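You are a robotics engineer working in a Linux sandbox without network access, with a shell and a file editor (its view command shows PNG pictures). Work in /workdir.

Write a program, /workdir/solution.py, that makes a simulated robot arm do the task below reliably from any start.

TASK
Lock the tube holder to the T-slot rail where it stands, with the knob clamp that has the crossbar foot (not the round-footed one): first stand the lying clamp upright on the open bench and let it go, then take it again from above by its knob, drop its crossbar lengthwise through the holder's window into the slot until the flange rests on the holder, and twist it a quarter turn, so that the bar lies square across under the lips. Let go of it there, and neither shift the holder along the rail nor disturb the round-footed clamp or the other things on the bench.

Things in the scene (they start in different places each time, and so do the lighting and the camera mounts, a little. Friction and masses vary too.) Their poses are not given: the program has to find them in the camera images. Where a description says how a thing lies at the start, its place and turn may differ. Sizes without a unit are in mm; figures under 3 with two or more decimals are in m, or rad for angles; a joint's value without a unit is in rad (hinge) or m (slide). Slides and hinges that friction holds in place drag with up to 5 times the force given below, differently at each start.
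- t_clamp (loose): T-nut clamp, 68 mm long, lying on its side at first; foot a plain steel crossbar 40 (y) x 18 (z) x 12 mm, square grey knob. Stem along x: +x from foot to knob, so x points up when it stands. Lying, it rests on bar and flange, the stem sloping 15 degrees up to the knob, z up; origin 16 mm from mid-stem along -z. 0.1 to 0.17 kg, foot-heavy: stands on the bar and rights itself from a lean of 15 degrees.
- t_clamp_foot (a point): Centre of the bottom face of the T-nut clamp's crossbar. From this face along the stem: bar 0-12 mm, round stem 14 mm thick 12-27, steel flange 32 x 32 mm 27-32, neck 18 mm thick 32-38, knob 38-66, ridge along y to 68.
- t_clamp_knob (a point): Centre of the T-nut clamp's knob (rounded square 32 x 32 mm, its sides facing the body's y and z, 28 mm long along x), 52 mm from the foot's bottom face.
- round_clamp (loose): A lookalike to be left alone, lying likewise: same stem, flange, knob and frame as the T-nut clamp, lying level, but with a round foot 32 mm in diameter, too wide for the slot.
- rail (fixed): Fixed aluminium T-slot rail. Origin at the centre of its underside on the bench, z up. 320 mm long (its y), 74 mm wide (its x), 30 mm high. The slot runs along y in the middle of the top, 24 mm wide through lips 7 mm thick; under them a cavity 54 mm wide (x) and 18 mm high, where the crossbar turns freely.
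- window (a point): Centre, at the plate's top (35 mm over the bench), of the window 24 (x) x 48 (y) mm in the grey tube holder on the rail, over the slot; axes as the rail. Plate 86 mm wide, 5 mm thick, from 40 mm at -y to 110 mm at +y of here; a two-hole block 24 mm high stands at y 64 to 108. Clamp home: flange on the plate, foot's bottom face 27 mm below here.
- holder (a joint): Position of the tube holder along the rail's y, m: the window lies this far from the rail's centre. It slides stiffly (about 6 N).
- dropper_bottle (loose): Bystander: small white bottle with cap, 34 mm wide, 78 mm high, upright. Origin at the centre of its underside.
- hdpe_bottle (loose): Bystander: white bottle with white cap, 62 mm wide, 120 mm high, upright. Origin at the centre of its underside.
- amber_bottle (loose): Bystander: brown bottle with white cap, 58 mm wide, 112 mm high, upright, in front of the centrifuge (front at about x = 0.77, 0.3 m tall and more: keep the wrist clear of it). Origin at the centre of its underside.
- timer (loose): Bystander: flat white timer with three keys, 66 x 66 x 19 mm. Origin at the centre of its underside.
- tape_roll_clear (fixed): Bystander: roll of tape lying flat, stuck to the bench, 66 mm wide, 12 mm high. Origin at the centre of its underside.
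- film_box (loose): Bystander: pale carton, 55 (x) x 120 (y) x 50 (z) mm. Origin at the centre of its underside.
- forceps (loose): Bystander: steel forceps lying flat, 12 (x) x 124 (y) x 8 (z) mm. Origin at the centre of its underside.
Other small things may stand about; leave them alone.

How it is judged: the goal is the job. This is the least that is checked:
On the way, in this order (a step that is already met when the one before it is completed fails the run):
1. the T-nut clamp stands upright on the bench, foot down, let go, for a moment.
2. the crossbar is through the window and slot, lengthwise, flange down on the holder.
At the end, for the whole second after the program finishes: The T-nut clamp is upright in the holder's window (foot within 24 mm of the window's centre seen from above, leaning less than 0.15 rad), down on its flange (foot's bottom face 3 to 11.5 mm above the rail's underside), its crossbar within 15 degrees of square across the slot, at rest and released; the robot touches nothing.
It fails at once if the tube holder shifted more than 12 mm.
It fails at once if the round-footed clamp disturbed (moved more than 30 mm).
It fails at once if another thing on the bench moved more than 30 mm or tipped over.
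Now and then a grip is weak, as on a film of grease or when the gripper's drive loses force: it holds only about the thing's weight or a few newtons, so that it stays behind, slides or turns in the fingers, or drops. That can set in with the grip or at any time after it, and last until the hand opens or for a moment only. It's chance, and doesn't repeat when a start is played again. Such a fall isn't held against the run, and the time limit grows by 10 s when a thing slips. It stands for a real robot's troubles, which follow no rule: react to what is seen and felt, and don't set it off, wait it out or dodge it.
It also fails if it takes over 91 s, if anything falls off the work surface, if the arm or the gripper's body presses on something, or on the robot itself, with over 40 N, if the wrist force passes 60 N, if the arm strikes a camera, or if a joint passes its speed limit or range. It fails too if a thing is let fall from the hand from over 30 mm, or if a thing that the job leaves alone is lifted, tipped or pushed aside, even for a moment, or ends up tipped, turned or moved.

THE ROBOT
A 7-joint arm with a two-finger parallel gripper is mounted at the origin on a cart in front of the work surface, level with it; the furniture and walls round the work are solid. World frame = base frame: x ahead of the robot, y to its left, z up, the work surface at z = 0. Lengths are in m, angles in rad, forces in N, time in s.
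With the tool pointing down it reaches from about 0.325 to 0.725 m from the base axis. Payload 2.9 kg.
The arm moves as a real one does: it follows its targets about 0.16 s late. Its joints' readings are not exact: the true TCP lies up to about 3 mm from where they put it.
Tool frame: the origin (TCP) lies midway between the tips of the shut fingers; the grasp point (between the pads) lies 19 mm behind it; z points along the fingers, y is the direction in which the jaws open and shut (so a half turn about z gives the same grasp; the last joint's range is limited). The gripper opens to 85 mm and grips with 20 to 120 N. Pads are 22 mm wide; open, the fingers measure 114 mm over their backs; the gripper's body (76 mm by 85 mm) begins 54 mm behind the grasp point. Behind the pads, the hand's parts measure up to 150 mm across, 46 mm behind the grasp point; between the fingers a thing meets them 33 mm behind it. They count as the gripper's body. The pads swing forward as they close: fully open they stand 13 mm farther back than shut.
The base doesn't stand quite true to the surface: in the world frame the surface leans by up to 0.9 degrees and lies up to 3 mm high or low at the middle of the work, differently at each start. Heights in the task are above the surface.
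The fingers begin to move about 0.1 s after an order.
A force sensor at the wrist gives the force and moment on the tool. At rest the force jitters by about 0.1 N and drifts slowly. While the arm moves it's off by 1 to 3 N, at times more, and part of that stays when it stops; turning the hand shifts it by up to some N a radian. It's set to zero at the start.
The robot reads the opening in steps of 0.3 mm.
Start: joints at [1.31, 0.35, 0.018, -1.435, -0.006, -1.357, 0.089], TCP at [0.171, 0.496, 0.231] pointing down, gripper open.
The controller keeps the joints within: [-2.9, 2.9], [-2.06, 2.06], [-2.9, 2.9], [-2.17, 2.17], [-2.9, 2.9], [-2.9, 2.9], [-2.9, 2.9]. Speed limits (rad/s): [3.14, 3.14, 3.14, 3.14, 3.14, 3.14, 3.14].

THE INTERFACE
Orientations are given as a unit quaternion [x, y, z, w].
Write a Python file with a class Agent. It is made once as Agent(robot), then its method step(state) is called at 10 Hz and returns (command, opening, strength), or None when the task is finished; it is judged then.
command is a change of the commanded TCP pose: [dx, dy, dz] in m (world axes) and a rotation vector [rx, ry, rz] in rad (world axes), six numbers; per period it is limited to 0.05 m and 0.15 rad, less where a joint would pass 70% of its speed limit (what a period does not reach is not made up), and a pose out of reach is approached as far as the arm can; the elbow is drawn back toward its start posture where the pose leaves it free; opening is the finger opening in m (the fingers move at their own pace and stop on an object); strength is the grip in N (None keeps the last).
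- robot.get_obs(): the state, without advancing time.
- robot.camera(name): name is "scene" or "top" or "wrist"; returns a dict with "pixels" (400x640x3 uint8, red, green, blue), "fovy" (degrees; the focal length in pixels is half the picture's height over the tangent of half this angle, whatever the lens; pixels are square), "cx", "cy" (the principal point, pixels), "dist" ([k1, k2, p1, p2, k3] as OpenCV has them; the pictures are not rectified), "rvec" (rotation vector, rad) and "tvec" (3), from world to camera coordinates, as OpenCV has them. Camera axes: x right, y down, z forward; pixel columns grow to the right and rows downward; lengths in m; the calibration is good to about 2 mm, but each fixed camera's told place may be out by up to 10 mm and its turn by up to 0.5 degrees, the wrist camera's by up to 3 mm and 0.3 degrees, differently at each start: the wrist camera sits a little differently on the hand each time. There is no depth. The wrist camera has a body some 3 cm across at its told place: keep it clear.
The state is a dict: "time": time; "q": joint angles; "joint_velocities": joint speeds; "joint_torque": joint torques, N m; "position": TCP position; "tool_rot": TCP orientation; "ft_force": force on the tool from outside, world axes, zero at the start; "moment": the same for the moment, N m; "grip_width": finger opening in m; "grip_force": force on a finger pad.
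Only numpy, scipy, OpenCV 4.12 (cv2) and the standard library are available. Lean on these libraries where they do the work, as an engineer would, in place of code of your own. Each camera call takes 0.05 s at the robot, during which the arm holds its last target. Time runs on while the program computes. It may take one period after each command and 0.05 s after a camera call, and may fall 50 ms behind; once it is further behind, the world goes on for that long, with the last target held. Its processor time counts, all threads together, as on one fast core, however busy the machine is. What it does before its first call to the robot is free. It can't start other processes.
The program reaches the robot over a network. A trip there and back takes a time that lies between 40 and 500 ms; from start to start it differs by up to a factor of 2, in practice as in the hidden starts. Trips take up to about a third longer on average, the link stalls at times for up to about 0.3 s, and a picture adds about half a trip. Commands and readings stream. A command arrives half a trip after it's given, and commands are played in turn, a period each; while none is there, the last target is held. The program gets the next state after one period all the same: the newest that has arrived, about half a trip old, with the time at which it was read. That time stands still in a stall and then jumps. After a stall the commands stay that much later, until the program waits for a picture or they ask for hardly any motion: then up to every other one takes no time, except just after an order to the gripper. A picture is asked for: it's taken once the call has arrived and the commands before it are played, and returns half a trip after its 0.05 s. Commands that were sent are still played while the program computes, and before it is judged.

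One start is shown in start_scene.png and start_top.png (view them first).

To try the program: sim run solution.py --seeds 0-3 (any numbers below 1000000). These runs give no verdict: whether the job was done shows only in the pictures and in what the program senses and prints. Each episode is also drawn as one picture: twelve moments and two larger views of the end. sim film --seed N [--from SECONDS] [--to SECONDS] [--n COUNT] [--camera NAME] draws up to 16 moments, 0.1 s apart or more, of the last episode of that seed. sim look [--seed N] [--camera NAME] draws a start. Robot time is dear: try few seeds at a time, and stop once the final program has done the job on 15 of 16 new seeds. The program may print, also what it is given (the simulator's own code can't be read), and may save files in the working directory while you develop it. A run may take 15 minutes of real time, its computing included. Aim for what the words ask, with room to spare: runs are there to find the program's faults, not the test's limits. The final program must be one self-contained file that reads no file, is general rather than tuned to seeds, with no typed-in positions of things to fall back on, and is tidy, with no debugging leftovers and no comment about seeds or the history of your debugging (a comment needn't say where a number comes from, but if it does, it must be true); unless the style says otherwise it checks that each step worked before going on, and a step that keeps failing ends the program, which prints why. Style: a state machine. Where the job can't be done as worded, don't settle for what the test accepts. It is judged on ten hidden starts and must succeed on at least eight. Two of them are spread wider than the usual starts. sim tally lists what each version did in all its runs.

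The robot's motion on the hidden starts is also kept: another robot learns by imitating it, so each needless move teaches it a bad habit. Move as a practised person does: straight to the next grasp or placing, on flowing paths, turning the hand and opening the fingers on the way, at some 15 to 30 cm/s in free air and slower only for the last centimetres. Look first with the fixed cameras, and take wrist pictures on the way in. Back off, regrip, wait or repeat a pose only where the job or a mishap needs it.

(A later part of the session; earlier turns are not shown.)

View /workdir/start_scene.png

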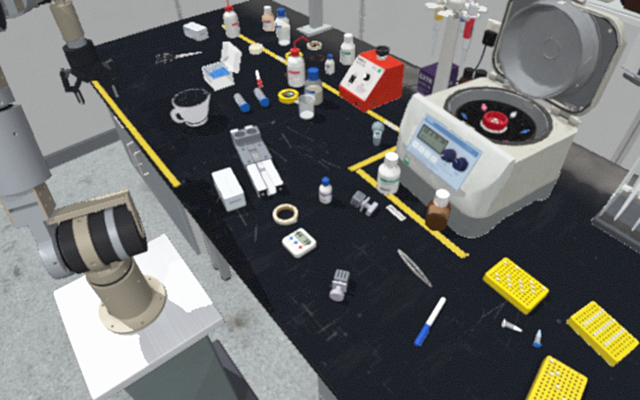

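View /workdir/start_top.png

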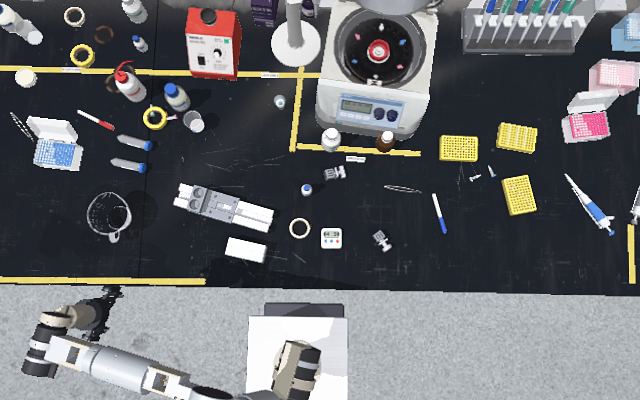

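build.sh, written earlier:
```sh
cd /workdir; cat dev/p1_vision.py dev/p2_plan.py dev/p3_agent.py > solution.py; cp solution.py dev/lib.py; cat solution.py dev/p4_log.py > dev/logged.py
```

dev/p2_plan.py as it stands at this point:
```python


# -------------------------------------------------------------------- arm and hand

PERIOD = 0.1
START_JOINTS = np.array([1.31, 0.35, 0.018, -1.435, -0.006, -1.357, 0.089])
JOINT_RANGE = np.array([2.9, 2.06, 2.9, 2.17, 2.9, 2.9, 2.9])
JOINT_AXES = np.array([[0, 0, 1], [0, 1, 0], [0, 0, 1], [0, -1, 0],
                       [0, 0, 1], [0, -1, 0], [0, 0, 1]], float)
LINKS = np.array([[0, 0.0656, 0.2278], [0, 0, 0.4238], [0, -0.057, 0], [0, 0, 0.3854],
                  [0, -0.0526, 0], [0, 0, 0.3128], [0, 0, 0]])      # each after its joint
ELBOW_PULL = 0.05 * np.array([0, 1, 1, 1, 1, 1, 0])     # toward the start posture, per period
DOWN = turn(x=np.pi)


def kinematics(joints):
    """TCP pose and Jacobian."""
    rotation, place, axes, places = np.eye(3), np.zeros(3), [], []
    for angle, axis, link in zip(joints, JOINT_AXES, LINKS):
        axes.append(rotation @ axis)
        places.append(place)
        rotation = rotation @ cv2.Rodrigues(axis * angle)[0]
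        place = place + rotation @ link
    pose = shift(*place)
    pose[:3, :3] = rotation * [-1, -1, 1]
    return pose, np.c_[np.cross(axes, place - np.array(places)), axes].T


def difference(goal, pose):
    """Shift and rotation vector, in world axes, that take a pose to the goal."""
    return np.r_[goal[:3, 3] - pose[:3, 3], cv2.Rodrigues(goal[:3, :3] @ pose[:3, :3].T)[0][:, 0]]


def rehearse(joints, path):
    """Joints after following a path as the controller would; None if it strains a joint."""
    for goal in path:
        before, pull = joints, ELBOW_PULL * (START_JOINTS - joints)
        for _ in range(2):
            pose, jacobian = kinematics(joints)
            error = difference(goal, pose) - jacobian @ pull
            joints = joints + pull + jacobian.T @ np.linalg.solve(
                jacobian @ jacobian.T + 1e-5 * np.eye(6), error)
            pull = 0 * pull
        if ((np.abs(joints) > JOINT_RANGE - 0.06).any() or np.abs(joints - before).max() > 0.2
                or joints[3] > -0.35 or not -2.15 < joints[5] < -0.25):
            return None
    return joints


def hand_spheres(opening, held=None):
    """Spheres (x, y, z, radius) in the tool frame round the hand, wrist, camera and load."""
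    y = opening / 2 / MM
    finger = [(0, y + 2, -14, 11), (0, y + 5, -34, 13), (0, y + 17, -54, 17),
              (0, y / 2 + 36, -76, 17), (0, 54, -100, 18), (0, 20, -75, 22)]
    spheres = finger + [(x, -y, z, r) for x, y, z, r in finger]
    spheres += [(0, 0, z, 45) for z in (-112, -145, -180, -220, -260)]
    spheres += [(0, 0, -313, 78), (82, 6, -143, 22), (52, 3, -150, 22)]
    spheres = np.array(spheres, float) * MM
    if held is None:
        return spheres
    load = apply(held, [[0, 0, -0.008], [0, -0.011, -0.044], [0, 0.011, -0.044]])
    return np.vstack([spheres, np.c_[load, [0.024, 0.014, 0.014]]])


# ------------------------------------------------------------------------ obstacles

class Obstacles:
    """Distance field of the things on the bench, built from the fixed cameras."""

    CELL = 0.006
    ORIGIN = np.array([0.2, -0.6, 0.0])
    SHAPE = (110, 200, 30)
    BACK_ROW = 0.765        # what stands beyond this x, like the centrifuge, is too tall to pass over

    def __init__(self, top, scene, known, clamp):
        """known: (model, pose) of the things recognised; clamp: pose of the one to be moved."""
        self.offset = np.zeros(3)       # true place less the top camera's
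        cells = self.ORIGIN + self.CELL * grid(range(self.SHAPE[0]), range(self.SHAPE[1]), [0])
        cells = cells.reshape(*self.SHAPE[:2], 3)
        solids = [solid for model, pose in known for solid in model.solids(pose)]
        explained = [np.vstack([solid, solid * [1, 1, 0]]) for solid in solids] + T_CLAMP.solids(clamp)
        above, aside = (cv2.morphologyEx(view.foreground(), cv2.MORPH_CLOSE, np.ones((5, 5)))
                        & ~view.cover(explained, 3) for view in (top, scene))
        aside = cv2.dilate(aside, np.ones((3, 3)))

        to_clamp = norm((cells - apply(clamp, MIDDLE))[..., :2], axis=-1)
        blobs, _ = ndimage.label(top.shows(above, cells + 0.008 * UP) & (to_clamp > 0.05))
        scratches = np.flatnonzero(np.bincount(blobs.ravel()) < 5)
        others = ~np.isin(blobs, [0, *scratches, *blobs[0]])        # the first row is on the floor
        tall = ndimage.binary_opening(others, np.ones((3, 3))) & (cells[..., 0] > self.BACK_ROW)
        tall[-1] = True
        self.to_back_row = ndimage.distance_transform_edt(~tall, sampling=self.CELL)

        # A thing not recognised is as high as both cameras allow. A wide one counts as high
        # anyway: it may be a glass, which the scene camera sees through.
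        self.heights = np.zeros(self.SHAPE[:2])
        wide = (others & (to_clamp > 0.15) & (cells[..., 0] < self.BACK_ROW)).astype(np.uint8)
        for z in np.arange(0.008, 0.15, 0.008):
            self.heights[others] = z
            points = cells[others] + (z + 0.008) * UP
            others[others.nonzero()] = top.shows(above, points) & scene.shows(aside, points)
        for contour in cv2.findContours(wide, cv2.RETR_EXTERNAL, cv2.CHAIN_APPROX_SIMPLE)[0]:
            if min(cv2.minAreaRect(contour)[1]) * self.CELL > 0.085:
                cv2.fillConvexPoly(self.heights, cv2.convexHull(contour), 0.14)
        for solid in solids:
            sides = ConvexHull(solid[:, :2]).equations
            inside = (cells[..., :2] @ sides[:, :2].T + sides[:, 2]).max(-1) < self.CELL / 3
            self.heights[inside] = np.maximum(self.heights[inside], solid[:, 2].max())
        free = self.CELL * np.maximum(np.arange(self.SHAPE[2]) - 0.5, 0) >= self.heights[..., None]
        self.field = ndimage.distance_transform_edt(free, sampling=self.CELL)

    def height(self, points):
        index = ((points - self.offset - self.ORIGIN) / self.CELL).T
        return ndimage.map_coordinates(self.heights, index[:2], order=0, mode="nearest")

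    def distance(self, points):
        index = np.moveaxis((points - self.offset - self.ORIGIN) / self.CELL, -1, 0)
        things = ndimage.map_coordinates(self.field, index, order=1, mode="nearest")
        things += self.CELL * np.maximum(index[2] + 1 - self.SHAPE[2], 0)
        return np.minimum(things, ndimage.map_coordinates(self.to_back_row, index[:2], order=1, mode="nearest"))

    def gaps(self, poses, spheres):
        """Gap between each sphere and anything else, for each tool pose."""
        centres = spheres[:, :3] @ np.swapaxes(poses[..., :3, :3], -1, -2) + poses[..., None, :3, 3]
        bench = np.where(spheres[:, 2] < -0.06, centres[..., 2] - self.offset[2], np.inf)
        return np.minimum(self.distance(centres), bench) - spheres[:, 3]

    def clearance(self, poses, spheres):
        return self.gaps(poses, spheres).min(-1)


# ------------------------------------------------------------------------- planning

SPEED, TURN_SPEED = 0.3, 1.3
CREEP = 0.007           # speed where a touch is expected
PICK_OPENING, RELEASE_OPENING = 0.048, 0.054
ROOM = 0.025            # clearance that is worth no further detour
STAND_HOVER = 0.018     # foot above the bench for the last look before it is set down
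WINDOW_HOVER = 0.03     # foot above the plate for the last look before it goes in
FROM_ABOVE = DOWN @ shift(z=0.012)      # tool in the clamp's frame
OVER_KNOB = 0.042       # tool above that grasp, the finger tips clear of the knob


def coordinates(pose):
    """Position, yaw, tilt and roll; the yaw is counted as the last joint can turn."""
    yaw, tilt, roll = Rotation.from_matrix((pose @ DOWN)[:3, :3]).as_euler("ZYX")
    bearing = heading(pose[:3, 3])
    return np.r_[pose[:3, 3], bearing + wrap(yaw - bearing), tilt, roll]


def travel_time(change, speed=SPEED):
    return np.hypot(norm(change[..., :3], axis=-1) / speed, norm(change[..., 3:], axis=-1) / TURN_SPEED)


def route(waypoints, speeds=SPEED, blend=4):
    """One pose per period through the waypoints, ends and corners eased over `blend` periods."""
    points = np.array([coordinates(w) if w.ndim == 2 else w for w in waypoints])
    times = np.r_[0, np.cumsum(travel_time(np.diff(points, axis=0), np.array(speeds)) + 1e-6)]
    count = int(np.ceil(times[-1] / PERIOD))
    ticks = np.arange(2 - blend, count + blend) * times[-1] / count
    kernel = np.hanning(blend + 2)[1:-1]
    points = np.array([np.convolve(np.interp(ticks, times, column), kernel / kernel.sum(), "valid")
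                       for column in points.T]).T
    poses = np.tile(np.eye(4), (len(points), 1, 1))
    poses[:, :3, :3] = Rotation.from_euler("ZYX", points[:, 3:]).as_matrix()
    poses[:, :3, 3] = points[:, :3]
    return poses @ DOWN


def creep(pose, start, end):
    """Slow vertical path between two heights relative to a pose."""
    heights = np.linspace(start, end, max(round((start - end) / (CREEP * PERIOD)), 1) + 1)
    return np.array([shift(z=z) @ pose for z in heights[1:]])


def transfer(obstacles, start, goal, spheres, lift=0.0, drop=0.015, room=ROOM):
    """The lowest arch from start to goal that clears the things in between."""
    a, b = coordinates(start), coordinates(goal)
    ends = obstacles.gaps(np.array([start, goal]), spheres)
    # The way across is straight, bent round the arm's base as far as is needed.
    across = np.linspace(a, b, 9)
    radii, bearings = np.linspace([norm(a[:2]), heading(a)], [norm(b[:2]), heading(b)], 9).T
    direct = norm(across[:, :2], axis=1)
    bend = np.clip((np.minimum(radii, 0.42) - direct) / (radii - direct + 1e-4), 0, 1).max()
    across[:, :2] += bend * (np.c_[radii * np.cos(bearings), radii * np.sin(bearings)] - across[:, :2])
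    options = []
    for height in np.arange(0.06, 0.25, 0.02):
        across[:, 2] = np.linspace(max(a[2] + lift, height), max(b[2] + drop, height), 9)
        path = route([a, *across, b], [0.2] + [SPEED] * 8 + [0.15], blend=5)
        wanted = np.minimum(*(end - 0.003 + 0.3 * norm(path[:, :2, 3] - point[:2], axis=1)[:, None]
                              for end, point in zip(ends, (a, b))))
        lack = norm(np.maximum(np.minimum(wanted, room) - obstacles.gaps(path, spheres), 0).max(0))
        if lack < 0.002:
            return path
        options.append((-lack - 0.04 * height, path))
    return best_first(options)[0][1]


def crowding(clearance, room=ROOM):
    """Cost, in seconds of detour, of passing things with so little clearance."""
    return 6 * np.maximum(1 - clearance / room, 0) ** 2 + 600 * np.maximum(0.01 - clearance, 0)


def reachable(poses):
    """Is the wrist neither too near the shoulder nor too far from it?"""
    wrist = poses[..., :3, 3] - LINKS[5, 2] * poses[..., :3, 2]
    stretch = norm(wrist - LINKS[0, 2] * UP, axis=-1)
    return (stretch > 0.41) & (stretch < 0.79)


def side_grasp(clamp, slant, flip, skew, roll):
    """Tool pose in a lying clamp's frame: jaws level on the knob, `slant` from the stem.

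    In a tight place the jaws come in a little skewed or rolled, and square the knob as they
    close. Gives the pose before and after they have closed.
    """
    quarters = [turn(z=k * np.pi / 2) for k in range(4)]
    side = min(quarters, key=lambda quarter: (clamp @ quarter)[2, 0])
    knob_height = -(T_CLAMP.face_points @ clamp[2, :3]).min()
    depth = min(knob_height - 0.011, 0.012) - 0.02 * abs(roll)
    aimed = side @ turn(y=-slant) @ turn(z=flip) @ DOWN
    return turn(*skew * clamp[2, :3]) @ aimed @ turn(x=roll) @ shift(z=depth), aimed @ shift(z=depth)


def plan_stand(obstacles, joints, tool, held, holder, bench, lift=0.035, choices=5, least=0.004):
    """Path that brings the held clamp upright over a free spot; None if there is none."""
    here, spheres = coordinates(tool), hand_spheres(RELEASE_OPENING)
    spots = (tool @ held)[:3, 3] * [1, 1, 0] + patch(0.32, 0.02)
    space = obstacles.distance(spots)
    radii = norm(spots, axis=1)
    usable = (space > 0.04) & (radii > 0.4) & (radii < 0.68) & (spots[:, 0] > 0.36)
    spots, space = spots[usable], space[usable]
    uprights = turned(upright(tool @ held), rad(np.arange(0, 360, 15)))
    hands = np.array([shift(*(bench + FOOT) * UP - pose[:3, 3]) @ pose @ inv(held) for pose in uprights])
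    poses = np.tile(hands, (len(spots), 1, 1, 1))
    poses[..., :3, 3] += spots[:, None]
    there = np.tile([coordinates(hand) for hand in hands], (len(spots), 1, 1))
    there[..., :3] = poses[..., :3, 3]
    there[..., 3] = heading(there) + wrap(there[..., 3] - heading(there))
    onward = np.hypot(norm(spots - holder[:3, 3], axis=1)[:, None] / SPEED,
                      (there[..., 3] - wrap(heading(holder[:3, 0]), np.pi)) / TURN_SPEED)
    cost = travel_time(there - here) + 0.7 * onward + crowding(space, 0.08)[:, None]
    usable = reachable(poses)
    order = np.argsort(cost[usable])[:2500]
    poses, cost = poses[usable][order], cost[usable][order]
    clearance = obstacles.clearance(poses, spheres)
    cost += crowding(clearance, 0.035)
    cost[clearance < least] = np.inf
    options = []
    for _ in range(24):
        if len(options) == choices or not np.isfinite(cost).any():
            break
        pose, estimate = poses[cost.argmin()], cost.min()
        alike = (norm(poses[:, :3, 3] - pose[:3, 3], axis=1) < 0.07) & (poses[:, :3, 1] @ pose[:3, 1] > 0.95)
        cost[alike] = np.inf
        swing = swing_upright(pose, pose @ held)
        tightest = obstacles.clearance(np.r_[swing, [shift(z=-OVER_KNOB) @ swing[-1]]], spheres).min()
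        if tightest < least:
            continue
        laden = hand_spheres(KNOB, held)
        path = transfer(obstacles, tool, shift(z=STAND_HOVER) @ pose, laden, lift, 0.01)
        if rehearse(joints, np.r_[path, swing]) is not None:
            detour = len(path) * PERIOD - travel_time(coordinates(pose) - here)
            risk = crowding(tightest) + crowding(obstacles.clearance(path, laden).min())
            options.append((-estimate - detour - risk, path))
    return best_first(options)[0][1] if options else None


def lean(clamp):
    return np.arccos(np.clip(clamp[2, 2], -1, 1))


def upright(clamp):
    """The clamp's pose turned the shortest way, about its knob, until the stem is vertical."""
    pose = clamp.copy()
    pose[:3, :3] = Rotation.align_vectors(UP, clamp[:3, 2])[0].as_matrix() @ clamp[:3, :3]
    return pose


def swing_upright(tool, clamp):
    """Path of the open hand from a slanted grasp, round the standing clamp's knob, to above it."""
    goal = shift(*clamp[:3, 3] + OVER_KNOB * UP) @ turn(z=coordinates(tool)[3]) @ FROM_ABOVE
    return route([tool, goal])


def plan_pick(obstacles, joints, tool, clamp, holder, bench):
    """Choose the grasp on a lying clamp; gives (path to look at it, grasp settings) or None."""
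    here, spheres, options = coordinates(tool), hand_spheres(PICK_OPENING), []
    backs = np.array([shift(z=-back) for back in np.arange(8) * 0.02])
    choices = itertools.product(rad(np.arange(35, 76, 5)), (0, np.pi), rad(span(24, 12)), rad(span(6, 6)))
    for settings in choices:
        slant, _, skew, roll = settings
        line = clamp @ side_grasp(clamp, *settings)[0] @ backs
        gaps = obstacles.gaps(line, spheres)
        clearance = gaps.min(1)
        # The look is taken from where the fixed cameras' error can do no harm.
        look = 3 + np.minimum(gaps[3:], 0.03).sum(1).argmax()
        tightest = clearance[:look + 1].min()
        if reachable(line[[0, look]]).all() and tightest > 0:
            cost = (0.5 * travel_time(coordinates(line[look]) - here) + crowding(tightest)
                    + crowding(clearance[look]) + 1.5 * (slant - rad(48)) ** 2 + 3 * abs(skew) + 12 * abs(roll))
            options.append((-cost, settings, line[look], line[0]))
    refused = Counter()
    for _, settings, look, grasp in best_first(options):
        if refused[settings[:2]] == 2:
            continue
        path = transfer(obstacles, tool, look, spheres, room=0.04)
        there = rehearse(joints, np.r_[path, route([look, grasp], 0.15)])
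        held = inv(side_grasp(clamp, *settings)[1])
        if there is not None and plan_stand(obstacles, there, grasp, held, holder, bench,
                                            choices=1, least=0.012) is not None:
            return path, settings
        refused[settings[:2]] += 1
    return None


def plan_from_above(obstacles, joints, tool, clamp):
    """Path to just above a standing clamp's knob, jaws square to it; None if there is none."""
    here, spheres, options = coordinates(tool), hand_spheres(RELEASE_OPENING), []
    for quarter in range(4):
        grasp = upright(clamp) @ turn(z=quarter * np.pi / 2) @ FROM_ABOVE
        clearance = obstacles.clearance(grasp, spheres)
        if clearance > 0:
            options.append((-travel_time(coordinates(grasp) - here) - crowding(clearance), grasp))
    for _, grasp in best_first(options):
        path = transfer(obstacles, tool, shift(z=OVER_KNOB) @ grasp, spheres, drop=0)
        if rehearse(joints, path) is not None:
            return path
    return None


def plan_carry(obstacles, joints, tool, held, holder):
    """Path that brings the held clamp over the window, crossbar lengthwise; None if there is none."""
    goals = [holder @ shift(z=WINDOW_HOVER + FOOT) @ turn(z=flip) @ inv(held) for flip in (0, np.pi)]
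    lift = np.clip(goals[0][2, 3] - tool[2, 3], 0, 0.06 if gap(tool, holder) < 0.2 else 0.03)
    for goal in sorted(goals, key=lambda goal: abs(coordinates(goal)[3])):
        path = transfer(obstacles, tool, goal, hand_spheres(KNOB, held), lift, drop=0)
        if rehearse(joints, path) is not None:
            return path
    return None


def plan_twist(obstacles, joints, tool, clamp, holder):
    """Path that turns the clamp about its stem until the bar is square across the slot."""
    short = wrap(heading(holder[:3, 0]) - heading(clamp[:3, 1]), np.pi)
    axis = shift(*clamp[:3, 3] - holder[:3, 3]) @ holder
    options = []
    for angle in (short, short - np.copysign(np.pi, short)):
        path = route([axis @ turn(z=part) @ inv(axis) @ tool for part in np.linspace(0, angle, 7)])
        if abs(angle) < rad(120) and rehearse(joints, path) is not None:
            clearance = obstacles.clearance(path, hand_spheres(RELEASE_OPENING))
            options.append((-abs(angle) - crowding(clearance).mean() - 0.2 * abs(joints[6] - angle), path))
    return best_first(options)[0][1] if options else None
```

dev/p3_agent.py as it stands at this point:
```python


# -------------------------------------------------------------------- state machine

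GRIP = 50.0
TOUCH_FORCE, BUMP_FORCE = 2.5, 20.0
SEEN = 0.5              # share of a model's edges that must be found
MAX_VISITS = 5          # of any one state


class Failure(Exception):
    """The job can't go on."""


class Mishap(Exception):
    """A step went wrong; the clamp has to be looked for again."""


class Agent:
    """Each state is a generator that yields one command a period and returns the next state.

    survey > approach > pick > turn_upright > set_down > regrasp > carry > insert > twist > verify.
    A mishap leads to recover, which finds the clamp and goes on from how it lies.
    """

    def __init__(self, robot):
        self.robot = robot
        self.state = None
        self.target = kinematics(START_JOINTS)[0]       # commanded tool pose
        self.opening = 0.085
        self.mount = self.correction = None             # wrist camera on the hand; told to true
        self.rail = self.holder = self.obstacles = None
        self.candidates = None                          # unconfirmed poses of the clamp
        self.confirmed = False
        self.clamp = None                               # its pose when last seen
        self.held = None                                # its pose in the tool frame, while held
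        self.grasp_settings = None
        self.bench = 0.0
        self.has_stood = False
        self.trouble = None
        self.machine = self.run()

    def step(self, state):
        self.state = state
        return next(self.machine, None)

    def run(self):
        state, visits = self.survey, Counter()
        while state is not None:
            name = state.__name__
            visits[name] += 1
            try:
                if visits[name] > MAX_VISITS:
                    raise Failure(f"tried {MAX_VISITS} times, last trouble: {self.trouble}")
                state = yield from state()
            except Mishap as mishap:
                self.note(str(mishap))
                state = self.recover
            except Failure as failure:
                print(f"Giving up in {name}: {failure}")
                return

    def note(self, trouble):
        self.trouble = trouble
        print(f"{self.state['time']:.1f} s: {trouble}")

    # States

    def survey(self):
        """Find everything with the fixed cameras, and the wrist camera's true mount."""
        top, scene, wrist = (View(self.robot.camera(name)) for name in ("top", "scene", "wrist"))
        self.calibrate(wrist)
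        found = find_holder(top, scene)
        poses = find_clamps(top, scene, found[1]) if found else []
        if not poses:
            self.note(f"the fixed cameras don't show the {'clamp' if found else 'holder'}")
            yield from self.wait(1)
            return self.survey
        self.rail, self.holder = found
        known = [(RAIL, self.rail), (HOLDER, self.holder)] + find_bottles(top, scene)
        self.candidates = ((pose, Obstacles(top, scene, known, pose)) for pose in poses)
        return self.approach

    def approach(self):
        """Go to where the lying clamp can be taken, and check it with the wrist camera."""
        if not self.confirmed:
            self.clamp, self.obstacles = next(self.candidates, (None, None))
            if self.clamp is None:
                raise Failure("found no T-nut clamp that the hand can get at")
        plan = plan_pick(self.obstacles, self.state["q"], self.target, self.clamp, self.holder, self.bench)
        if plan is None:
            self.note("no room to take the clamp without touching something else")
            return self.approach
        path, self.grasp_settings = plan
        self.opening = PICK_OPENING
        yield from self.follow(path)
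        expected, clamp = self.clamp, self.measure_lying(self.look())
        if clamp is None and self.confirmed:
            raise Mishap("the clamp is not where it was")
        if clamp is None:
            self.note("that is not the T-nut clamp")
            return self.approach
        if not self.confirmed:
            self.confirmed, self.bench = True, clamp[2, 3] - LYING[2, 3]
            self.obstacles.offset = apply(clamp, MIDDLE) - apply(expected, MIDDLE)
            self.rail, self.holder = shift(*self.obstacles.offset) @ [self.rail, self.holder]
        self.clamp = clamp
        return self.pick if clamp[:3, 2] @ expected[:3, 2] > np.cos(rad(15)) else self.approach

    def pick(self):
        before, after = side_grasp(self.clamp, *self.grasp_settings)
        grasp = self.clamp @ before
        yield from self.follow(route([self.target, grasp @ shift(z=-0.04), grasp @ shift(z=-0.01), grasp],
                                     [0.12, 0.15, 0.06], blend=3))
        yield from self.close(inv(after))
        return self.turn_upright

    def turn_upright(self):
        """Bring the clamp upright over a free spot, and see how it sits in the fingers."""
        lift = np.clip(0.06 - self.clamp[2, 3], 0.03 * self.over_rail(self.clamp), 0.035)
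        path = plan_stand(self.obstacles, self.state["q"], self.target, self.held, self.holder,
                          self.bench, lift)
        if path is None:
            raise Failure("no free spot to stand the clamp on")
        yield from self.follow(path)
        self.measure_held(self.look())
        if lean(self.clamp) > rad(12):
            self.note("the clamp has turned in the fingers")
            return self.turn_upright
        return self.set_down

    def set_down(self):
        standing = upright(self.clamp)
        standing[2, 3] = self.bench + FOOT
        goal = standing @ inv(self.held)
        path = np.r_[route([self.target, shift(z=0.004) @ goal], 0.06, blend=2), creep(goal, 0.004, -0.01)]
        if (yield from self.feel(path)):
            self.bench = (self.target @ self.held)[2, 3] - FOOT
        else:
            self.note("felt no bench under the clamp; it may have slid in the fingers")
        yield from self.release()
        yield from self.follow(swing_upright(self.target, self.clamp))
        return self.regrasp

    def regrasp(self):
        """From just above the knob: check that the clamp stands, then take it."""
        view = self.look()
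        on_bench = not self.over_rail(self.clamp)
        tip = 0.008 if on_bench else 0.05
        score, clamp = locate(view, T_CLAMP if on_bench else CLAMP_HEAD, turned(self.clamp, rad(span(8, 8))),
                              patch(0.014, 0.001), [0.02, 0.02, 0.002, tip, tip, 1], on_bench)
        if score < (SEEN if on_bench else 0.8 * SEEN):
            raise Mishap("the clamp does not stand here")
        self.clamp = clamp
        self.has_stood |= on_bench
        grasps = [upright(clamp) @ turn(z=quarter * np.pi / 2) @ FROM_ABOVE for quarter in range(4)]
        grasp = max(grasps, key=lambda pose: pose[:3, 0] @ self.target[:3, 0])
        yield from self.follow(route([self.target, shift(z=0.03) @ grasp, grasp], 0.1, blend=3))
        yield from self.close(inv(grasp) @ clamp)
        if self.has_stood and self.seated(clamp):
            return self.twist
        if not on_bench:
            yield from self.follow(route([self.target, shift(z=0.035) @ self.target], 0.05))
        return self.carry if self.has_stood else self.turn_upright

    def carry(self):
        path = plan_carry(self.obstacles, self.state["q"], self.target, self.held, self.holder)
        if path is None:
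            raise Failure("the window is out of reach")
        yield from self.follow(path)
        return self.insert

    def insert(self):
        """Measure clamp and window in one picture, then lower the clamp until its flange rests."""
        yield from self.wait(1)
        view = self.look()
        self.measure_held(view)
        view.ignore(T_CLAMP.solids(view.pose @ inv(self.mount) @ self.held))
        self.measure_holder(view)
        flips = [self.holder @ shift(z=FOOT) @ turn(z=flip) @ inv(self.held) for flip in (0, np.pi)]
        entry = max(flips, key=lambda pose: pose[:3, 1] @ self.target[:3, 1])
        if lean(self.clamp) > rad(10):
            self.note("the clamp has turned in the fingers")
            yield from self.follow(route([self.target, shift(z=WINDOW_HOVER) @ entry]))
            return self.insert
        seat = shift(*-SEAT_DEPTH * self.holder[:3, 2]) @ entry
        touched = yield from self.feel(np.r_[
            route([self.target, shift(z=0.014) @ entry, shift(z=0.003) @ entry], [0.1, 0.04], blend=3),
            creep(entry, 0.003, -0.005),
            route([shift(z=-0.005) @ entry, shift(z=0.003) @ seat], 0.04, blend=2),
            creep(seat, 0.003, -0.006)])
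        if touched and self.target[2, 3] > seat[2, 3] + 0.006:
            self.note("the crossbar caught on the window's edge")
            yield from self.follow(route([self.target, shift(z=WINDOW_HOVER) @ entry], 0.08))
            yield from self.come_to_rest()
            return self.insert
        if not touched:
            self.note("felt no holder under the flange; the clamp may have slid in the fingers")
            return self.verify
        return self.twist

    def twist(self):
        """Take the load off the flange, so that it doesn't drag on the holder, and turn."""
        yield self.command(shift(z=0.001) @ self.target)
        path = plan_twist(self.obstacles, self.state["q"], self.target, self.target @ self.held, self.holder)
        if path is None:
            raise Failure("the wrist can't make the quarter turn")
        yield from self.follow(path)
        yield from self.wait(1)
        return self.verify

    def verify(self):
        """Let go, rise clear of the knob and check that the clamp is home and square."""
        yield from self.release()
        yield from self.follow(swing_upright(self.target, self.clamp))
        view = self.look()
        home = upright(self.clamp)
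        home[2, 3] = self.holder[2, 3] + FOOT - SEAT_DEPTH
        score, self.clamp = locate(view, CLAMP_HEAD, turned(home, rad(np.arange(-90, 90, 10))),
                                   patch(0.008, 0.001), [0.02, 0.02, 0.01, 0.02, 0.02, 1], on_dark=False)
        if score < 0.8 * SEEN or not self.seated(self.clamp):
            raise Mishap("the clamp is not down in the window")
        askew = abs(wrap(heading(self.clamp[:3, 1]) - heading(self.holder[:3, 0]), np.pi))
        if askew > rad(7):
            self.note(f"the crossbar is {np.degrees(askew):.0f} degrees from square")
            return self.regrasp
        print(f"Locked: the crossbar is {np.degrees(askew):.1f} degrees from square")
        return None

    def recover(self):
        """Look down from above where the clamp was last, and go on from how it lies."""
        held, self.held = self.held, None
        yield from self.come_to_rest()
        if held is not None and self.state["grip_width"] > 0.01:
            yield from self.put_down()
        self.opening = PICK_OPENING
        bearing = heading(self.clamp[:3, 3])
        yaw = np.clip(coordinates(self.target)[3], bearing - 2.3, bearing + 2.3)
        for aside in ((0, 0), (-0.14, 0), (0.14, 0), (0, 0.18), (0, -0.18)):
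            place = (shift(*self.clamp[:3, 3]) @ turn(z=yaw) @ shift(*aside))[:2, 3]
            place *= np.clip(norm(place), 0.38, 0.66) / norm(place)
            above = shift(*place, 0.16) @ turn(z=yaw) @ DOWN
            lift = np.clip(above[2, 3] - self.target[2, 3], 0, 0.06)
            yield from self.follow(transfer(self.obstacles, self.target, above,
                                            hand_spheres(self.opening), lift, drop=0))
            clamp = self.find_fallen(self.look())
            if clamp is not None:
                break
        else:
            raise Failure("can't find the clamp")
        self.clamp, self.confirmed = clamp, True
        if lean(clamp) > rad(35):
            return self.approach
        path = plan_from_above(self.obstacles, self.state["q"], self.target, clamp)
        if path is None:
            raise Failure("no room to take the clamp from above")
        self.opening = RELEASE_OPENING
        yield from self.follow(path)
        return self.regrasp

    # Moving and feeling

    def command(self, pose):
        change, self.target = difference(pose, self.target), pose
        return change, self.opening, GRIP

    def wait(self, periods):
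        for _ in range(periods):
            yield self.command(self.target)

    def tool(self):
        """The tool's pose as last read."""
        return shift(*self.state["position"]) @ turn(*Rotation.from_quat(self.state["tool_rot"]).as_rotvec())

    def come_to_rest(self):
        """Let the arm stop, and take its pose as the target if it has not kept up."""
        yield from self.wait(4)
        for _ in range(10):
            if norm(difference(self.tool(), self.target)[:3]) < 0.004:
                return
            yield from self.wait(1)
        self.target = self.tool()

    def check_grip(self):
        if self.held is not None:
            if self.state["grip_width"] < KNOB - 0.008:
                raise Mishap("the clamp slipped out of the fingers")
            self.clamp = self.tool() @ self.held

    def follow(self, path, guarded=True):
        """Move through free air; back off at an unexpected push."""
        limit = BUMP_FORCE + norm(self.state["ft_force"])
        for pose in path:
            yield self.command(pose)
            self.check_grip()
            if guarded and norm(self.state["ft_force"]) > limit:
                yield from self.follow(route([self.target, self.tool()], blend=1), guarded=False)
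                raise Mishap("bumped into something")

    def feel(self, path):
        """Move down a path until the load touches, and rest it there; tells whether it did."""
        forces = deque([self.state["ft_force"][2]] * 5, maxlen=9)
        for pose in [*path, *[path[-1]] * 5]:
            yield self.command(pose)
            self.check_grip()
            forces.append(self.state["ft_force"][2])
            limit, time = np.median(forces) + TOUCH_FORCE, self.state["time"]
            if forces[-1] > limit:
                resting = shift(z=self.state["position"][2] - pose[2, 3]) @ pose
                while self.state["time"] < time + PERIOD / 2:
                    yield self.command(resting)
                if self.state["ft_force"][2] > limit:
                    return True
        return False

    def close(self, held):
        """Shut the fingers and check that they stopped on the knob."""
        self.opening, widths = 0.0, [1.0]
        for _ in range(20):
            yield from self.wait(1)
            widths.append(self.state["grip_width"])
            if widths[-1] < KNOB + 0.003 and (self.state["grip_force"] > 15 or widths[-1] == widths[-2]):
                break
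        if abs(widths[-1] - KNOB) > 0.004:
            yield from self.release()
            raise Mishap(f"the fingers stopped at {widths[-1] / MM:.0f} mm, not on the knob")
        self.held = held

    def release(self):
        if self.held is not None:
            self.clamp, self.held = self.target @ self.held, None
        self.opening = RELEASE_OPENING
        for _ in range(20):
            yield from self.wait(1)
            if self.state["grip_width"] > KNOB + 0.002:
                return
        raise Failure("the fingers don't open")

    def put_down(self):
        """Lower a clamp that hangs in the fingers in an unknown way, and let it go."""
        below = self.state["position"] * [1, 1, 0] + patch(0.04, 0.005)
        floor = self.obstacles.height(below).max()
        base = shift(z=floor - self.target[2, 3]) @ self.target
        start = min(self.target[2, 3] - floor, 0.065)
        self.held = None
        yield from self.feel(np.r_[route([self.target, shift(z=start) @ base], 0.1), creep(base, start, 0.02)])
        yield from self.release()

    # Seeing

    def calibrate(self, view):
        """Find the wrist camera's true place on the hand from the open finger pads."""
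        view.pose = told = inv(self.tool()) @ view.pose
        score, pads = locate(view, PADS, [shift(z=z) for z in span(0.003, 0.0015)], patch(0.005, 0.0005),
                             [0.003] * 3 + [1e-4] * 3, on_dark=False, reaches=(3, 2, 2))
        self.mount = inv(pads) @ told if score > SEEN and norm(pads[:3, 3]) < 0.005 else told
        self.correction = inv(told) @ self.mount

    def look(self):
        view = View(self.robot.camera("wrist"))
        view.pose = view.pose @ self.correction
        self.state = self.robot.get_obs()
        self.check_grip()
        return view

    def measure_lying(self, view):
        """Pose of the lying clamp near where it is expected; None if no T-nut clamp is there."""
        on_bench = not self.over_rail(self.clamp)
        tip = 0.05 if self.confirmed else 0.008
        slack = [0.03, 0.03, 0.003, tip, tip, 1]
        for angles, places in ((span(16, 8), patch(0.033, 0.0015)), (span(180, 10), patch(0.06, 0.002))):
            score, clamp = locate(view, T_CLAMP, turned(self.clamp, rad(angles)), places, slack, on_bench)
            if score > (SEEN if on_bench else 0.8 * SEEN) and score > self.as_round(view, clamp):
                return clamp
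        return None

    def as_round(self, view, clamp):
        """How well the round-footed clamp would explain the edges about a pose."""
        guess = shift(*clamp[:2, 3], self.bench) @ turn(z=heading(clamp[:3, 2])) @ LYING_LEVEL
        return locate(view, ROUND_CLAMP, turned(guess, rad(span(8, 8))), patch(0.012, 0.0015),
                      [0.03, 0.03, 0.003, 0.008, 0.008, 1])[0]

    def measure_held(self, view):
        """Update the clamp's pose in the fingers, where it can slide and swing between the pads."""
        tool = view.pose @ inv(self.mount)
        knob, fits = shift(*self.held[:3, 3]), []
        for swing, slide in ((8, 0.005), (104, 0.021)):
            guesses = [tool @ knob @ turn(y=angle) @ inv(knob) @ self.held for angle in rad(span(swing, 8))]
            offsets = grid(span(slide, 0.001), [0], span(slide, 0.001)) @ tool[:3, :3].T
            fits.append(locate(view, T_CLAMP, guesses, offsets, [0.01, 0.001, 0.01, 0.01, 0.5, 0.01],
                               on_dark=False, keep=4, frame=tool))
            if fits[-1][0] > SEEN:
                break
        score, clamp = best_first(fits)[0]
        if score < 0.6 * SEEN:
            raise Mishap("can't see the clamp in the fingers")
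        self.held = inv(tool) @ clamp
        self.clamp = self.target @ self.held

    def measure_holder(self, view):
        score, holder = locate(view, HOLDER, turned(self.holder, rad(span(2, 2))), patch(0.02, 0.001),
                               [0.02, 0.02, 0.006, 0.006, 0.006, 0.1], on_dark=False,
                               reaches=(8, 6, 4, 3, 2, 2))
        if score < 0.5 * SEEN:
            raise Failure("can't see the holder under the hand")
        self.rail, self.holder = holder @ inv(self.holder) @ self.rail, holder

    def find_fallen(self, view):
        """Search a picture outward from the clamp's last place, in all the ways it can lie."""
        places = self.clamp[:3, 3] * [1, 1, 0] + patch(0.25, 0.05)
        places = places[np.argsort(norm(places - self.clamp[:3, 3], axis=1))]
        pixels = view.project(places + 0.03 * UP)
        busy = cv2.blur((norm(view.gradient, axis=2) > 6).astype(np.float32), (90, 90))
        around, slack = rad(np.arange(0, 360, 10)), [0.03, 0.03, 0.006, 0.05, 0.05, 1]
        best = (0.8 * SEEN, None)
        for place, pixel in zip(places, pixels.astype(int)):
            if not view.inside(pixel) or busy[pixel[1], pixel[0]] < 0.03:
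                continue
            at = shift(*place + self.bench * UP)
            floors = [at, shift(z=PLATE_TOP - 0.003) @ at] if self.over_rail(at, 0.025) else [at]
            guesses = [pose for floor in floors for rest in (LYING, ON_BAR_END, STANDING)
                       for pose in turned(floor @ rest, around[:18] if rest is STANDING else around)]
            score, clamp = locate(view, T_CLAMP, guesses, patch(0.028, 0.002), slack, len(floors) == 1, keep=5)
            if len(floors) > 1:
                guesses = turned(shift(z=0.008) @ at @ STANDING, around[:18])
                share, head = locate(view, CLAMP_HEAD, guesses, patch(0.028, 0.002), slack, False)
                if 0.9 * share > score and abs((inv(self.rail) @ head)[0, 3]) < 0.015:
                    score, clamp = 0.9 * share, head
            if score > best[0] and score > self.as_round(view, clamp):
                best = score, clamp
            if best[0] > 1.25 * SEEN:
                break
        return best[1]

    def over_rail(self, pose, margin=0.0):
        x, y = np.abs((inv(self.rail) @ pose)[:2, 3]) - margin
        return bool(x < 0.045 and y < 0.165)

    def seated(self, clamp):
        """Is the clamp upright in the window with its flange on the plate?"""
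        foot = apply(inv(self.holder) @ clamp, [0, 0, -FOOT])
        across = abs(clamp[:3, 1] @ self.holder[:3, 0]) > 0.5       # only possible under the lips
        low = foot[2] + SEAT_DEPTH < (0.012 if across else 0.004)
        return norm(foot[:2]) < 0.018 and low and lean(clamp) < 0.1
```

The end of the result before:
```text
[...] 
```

```bash
cd /workdir; python3 - <<'E'
def rep(a,b):
    global s
    assert a in s,a
    s=s.replace(a,b)
s=open('dev/p2_plan.py').read()
rep("rad(span(24, 12)), rad(span(6, 6))","rad(span(12, 12)), rad(span(6, 3))")
rep("CREEP = 0.007 ","CREEP = 0.006 ")
open('dev/p2_plan.py','w').write(s)
s=open('dev/p3_agent.py').read()
a=s.index("        self.opening, widths");b=s.index("        self.held = held\n")
s=s[:a]+'''        yield from self.wait(1)
        self.opening, width = 0.0, 1.0
        for _ in range(20):
            yield from self.wait(1)
            before, width = width, self.state["grip_width"]
            if self.state["grip_force"] > 15 or width < KNOB or before == width < KNOB + 0.002:
                break
        if not KNOB - 0.004 < width < KNOB + 0.008:
            yield from self.release()
            raise Mishap(f"the fingers stopped at {width / MM:.0f} mm, not on the knob")
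'''+s[b:]
rep('''        self.opening = RELEASE_OPENING
        for _ in range(20):
            yield from self.wait(1)
            if self.state["grip_width"] > KNOB + 0.002:''','''        self.opening = RELEASE_OPENING
        free = np.clip(self.state["grip_width"] + 0.003, KNOB + 0.002, RELEASE_OPENING - 0.003)
        for _ in range(20):
            yield from self.wait(1)
            if self.state["grip_width"] > free:''')
a=s.index("        knob, fits = ");b=s.index("            if fits[-1][0] > SEEN")
s=s[:a]+'''        knob, fits = shift(*self.held[:3, 3]), []
        askew = max(self.state["grip_width"] / KNOB - 0.97, 0) * 1.3    # wider jaws: the knob isn't square
        skews = (0, -askew, askew) if askew > 0.05 else (0,)
        slack = [0.01, 0.001, 0.01, 0.012 + askew, 0.5, 0.012 + askew]
        for swing, slide in ((8, 0.005), (104, 0.021)):
            guesses = [tool @ knob @ turn(z=skew) @ turn(y=angle) @ inv(knob) @ self.held
                       for angle in rad(span(swing, 8)) for skew in skews]
            offsets = grid(span(slide, 0.001), [0], span(slide, 0.001)) @ tool[:3, :3].T
            fits.append(locate(view, T_CLAMP, guesses, offsets, slack, on_dark=False, keep=4, frame=tool))
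'''+s[b:]
rep("if fits[-1][0] > SEEN:","if fits[-1][0] > 1.25 * SEEN:")
rep("        yield self.command(shift(z=0.001) @ self.target)\n","        yield self.command(shift(z=0.0017) @ self.target)\n")
rep('''        yield from self.follow(path)
        yield from self.wait(1)
        return self.verify''','''        yield from self.follow([*path, shift(z=-0.0014) @ path[-1]])
        return self.verify''')
open('dev/p3_agent.py','w').write(s)
E
cat > dev/p5_fault.py <<'E'

_Logged = Agent
class Agent(_Logged):
    """FAULTS: (state, periods into it, duration, opening), applied one after the other."""
    _n = 0; _left = 0; _st = None
    def step(s, st):
        o = super().step(st)
        if o is None: return o
        s._n = s._n + 1 if s._last == s._st else 0; s._st = s._last
        if FAULTS and FAULTS[0][0] == s._st and FAULTS[0][1] == s._n and not s._left:
            _, _, s._left, s._o = FAULTS.pop(0); print("  FAULT", round(st["time"], 1))
            s._n = 1000
        if s._left: s._left -= 1; return o[0], s._o, o[2]
        return o
E
sh dev/build.sh; rm -f data/old/none; mv data/r*.pkl data/old
f(){ (cat dev/logged.py; echo "FAULTS=$2"; cat dev/p5_fault.py) > dev/faulty.py; sim run dev/faulty.py --seeds $1; }
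f 1 '[("turn_upright",10,4,.04),("twist",6,30,.05)]'; f 4 '[("turn_upright",8,1,.0325),("carry",17,5,.04)]'; sim run dev/logged.py --seeds 33; sim tally | tail -4
```

```text
seed 1: ran (33.73 s, 0.86 s of it while the program computed)
  peaks (forces smoothed over 0.04 s; joint_speed as a share of its limit): {'wrist_N': 13.24, 'joint_speed': 0.39}
  printed:
    0.0 approach [50.  0.  0.  0.]
        measure_lying T_CLAMP 0.80 [ 496.1 -207.    19.4] lean 75.2 bar -152.5
        as_round ROUND_CLAMP 0.50 [ 498.1 -209.4   20.9] lean 90.0 bar -148.0
    4.8 pick 
    6.7 turn_upright 
      FAULT 7.7
    8.6 s: the clamp slipped out of the fingers
    8.6 recover 
    10.5 approach [70.  0.  0.  0.]
        measure_lying T_CLAMP 0.89 [ 475.1 -158.3   18.4] lean 75.4 bar -158.3
        as_round ROUND_CLAMP 0.48 [ 476.5 -161.6   17.7] lean 90.2 bar -158.6
    12.1 pick 
    13.8 turn_upright 
        measure_held T_CLAMP 0.71 [ 472.1 -162.3   64.9] lean 1.4 bar 172.3
        held change [-1.5 -0.2  1.8] [0.2 3.5 0.3] at [-1.5 -0.2 -9.1]
    15.7 set_down 
        felt True foot [ 475.  -157.    -2.3] bench -2.8 seat 5.3
        regrasp T_CLAMP 0.83 [ 475.  -156.9   48.9] lean 0.6 bar 171.6
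    19.7 regrasp 
    21.4 carry 
    23.9 insert 
        measure_held T_CLAMP 0.77 [502.8 200.5 116.2] lean 0.2 bar 105.0
        held change [-0.5 -0.1  0.7] [-0.2  0.   0.1] at [ -0.5  -0.1 -11.3]
        measure_holder HOLDER 0.60 [502.6 207.3  32.8] lean 0.3 bar 104.7
        felt True foot [502.4 207.2   4.4] bench -2.3 seat 5.8
    28.4 twist 
      FAULT 29.0
    30.2 verify 
    Giving up in verify: the fingers don't open
    32.2 end 
    /workdir/data/r1835968.pkl
seed 1 drawn, picture: /workdir/pics/film_11_1.png
1 run
seed 4: ran (57.07 s, 4.86 s of it while the program computed)
  peaks (forces smoothed over 0.04 s; joint_speed as a share of its limit): {'wrist_N': 14.72, 'joint_speed': 0.59}
  printed:
    0.0 approach [ 50. 180.   0.   0.]
        measure_lying T_CLAMP 0.79 [ 561.6 -111.3   21. ] lean 75.3 bar -19.3
        as_round ROUND_CLAMP 0.53 [ 562.  -110.9   19.9] lean 89.6 bar -18.8
    4.4 pick 
    6.2 turn_upright 
    7.0 s: the clamp slipped out of the fingers
    7.0 recover 
    8.6 approach [ 55. 180.   0.   0.]
        measure_lying T_CLAMP 0.90 [ 559.2 -113.5   18.9] lean 76.8 bar -20.4
        as_round ROUND_CLAMP 0.48 [ 560.4 -110.5   14.5] lean 90.0 bar -20.7
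    10.2 pick 
    11.9 turn_upright 
      FAULT 12.7
    13.3 s: the clamp slipped out of the fingers
    13.3 recover 
    15.4 approach [ 55. 180.   0.   0.]
        measure_lying T_CLAMP 0.86 [ 531.5 -117.4   17.9] lean 77.2 bar -33.5
        as_round ROUND_CLAMP 0.53 [ 533.2 -114.9   14.6] lean 90.0 bar -34.2
    16.9 pick 
    18.6 turn_upright 
        measure_held T_CLAMP 0.81 [ 492.3 -112.3   72.6] lean 2.1 bar -49.0
        held change [-1.3 -0.2 -2.2] [ 0.1 -4.4  0.1] at [ -1.3  -0.2 -12.5]
    20.4 set_down 
        felt True foot [ 492.2 -116.6    0.1] bench -1.2 seat 6.9
        regrasp T_CLAMP 0.84 [ 494.5 -115.6   51.4] lean 0.5 bar -48.7
    23.6 regrasp 
    25.2 carry 
      FAULT 26.9
    27.9 s: the clamp slipped out of the fingers
    27.9 recover 
    29.2 approach [70.  0.  0.  0.]
        measure_lying T_CLAMP 0.86 [692.3 156.5  18.3] lean 76.2 bar 115.2
        as_round ROUND_CLAMP 0.50 [687.8 154.4  17. ] lean 90.1 bar 114.7
    34.5 pick 
    36.2 turn_upright 
        measure_held T_CLAMP 0.76 [472.8 215.6  75.1] lean 1.3 bar -19.3
        held change [-1.6 -0.3  2.1] [ 0.6 -0.1  0.6] at [-1.6 -0.3 -8.4]
    39.5 set_down 
        felt True foot [472.  215.   -2.9] bench 0.1 seat 6.9
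        regrasp T_CLAMP 0.78 [474.7 217.6  50.5] lean 0.5 bar -19.7
    43.9 regrasp 
    45.5 carry 
    47.8 insert 
        measure_held T_CLAMP 0.72 [614.9 239.9 118.4] lean 0.2 bar 73.9
        held change [ 0.7 -0.1  0.2] [0.5 0.1 0.2] at [  0.7  -0.1 -11.8]
        measure_holder HOLDER 0.56 [608.1 253.1  33.3] lean 0.3 bar 74.9
        felt True foot [608.  253.2   5. ] bench -2.9 seat 6.3
    52.5 twist 
    54.3 verify 
        verify CLAMP_HEAD 0.76 [610.5 258.7  59.9] lean 2.1 bar 164.1
    Locked: the crossbar is 0.7 degrees from square
    55.2 end 
    /workdir/data/r1847173.pkl
seed 4 drawn, picture: /workdir/pics/film_12_4.png
1 run
seed 33: ran (27.78 s, 0.78 s of it while the program computed)
  peaks (forces smoothed over 0.04 s; joint_speed as a share of its limit): {'wrist_N': 14.92, 'joint_speed': 0.39}
  printed:
    0.0 approach [75.  0. 12. -3.]
        measure_lying T_CLAMP 0.74 [ 664.6 -177.8   13.4] lean 74.8 bar -47.9
        as_round ROUND_CLAMP 0.44 [ 668.6 -174.5   14.3] lean 90.0 bar -47.4
    5.8 pick 
    7.7 turn_upright 
        measure_held T_CLAMP 0.77 [563.2 144.   69.4] lean 11.0 bar 6.6
        held change [ 0.6 -0.  -3. ] [ 3.2 -0.6 10.8] at [  0.6  -0.  -13.3]
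    10.7 set_down 
        felt True foot [564.4 144.9  -6.1] bench -8.8 seat -0.8
        regrasp T_CLAMP 0.74 [565.2 147.2  45.3] lean 0.5 bar 7.9
    14.8 regrasp 
    16.8 carry 
    19.2 insert 
        measure_held T_CLAMP 0.77 [701.5  31.2 110.9] lean 0.4 bar 97.0
        held change [-0.6  0.1  0.7] [-0.1  0.2  0.1] at [ -0.6   0.1 -11.3]
        measure_holder HOLDER 0.61 [700.2  36.4  28.6] lean 0.2 bar 96.1
        felt True foot [700.1  36.4   0.5] bench -6.1 seat 1.6
    23.5 twist 
    25.4 verify 
        verify CLAMP_HEAD 0.87 [702.5  46.8  55.5] lean 2.1 bar -174.9
    Locked: the crossbar is 1.0 degrees from square
    26.1 end 
    /workdir/data/r1852360.pkl
seed 33 drawn, picture: /workdir/pics/film_13_33.png
1 run
version 5, dev/faulty.py: 1 runs, on seeds 1; peak wrist force 13 N, highest fall 20 mm, largest shift of a thing to be left alone 0 mm
version 6, dev/faulty.py: 1 runs, on seeds 4; peak wrist force 15 N, highest fall 58 mm, largest shift of a thing to be left alone 1 mm
version 7, dev/logged.py: 1 runs, on seeds 33; peak wrist force 15 N, highest fall 0 mm, largest shift of a thing to be left alone 2 mm
The program as it stands hasn't run.
```

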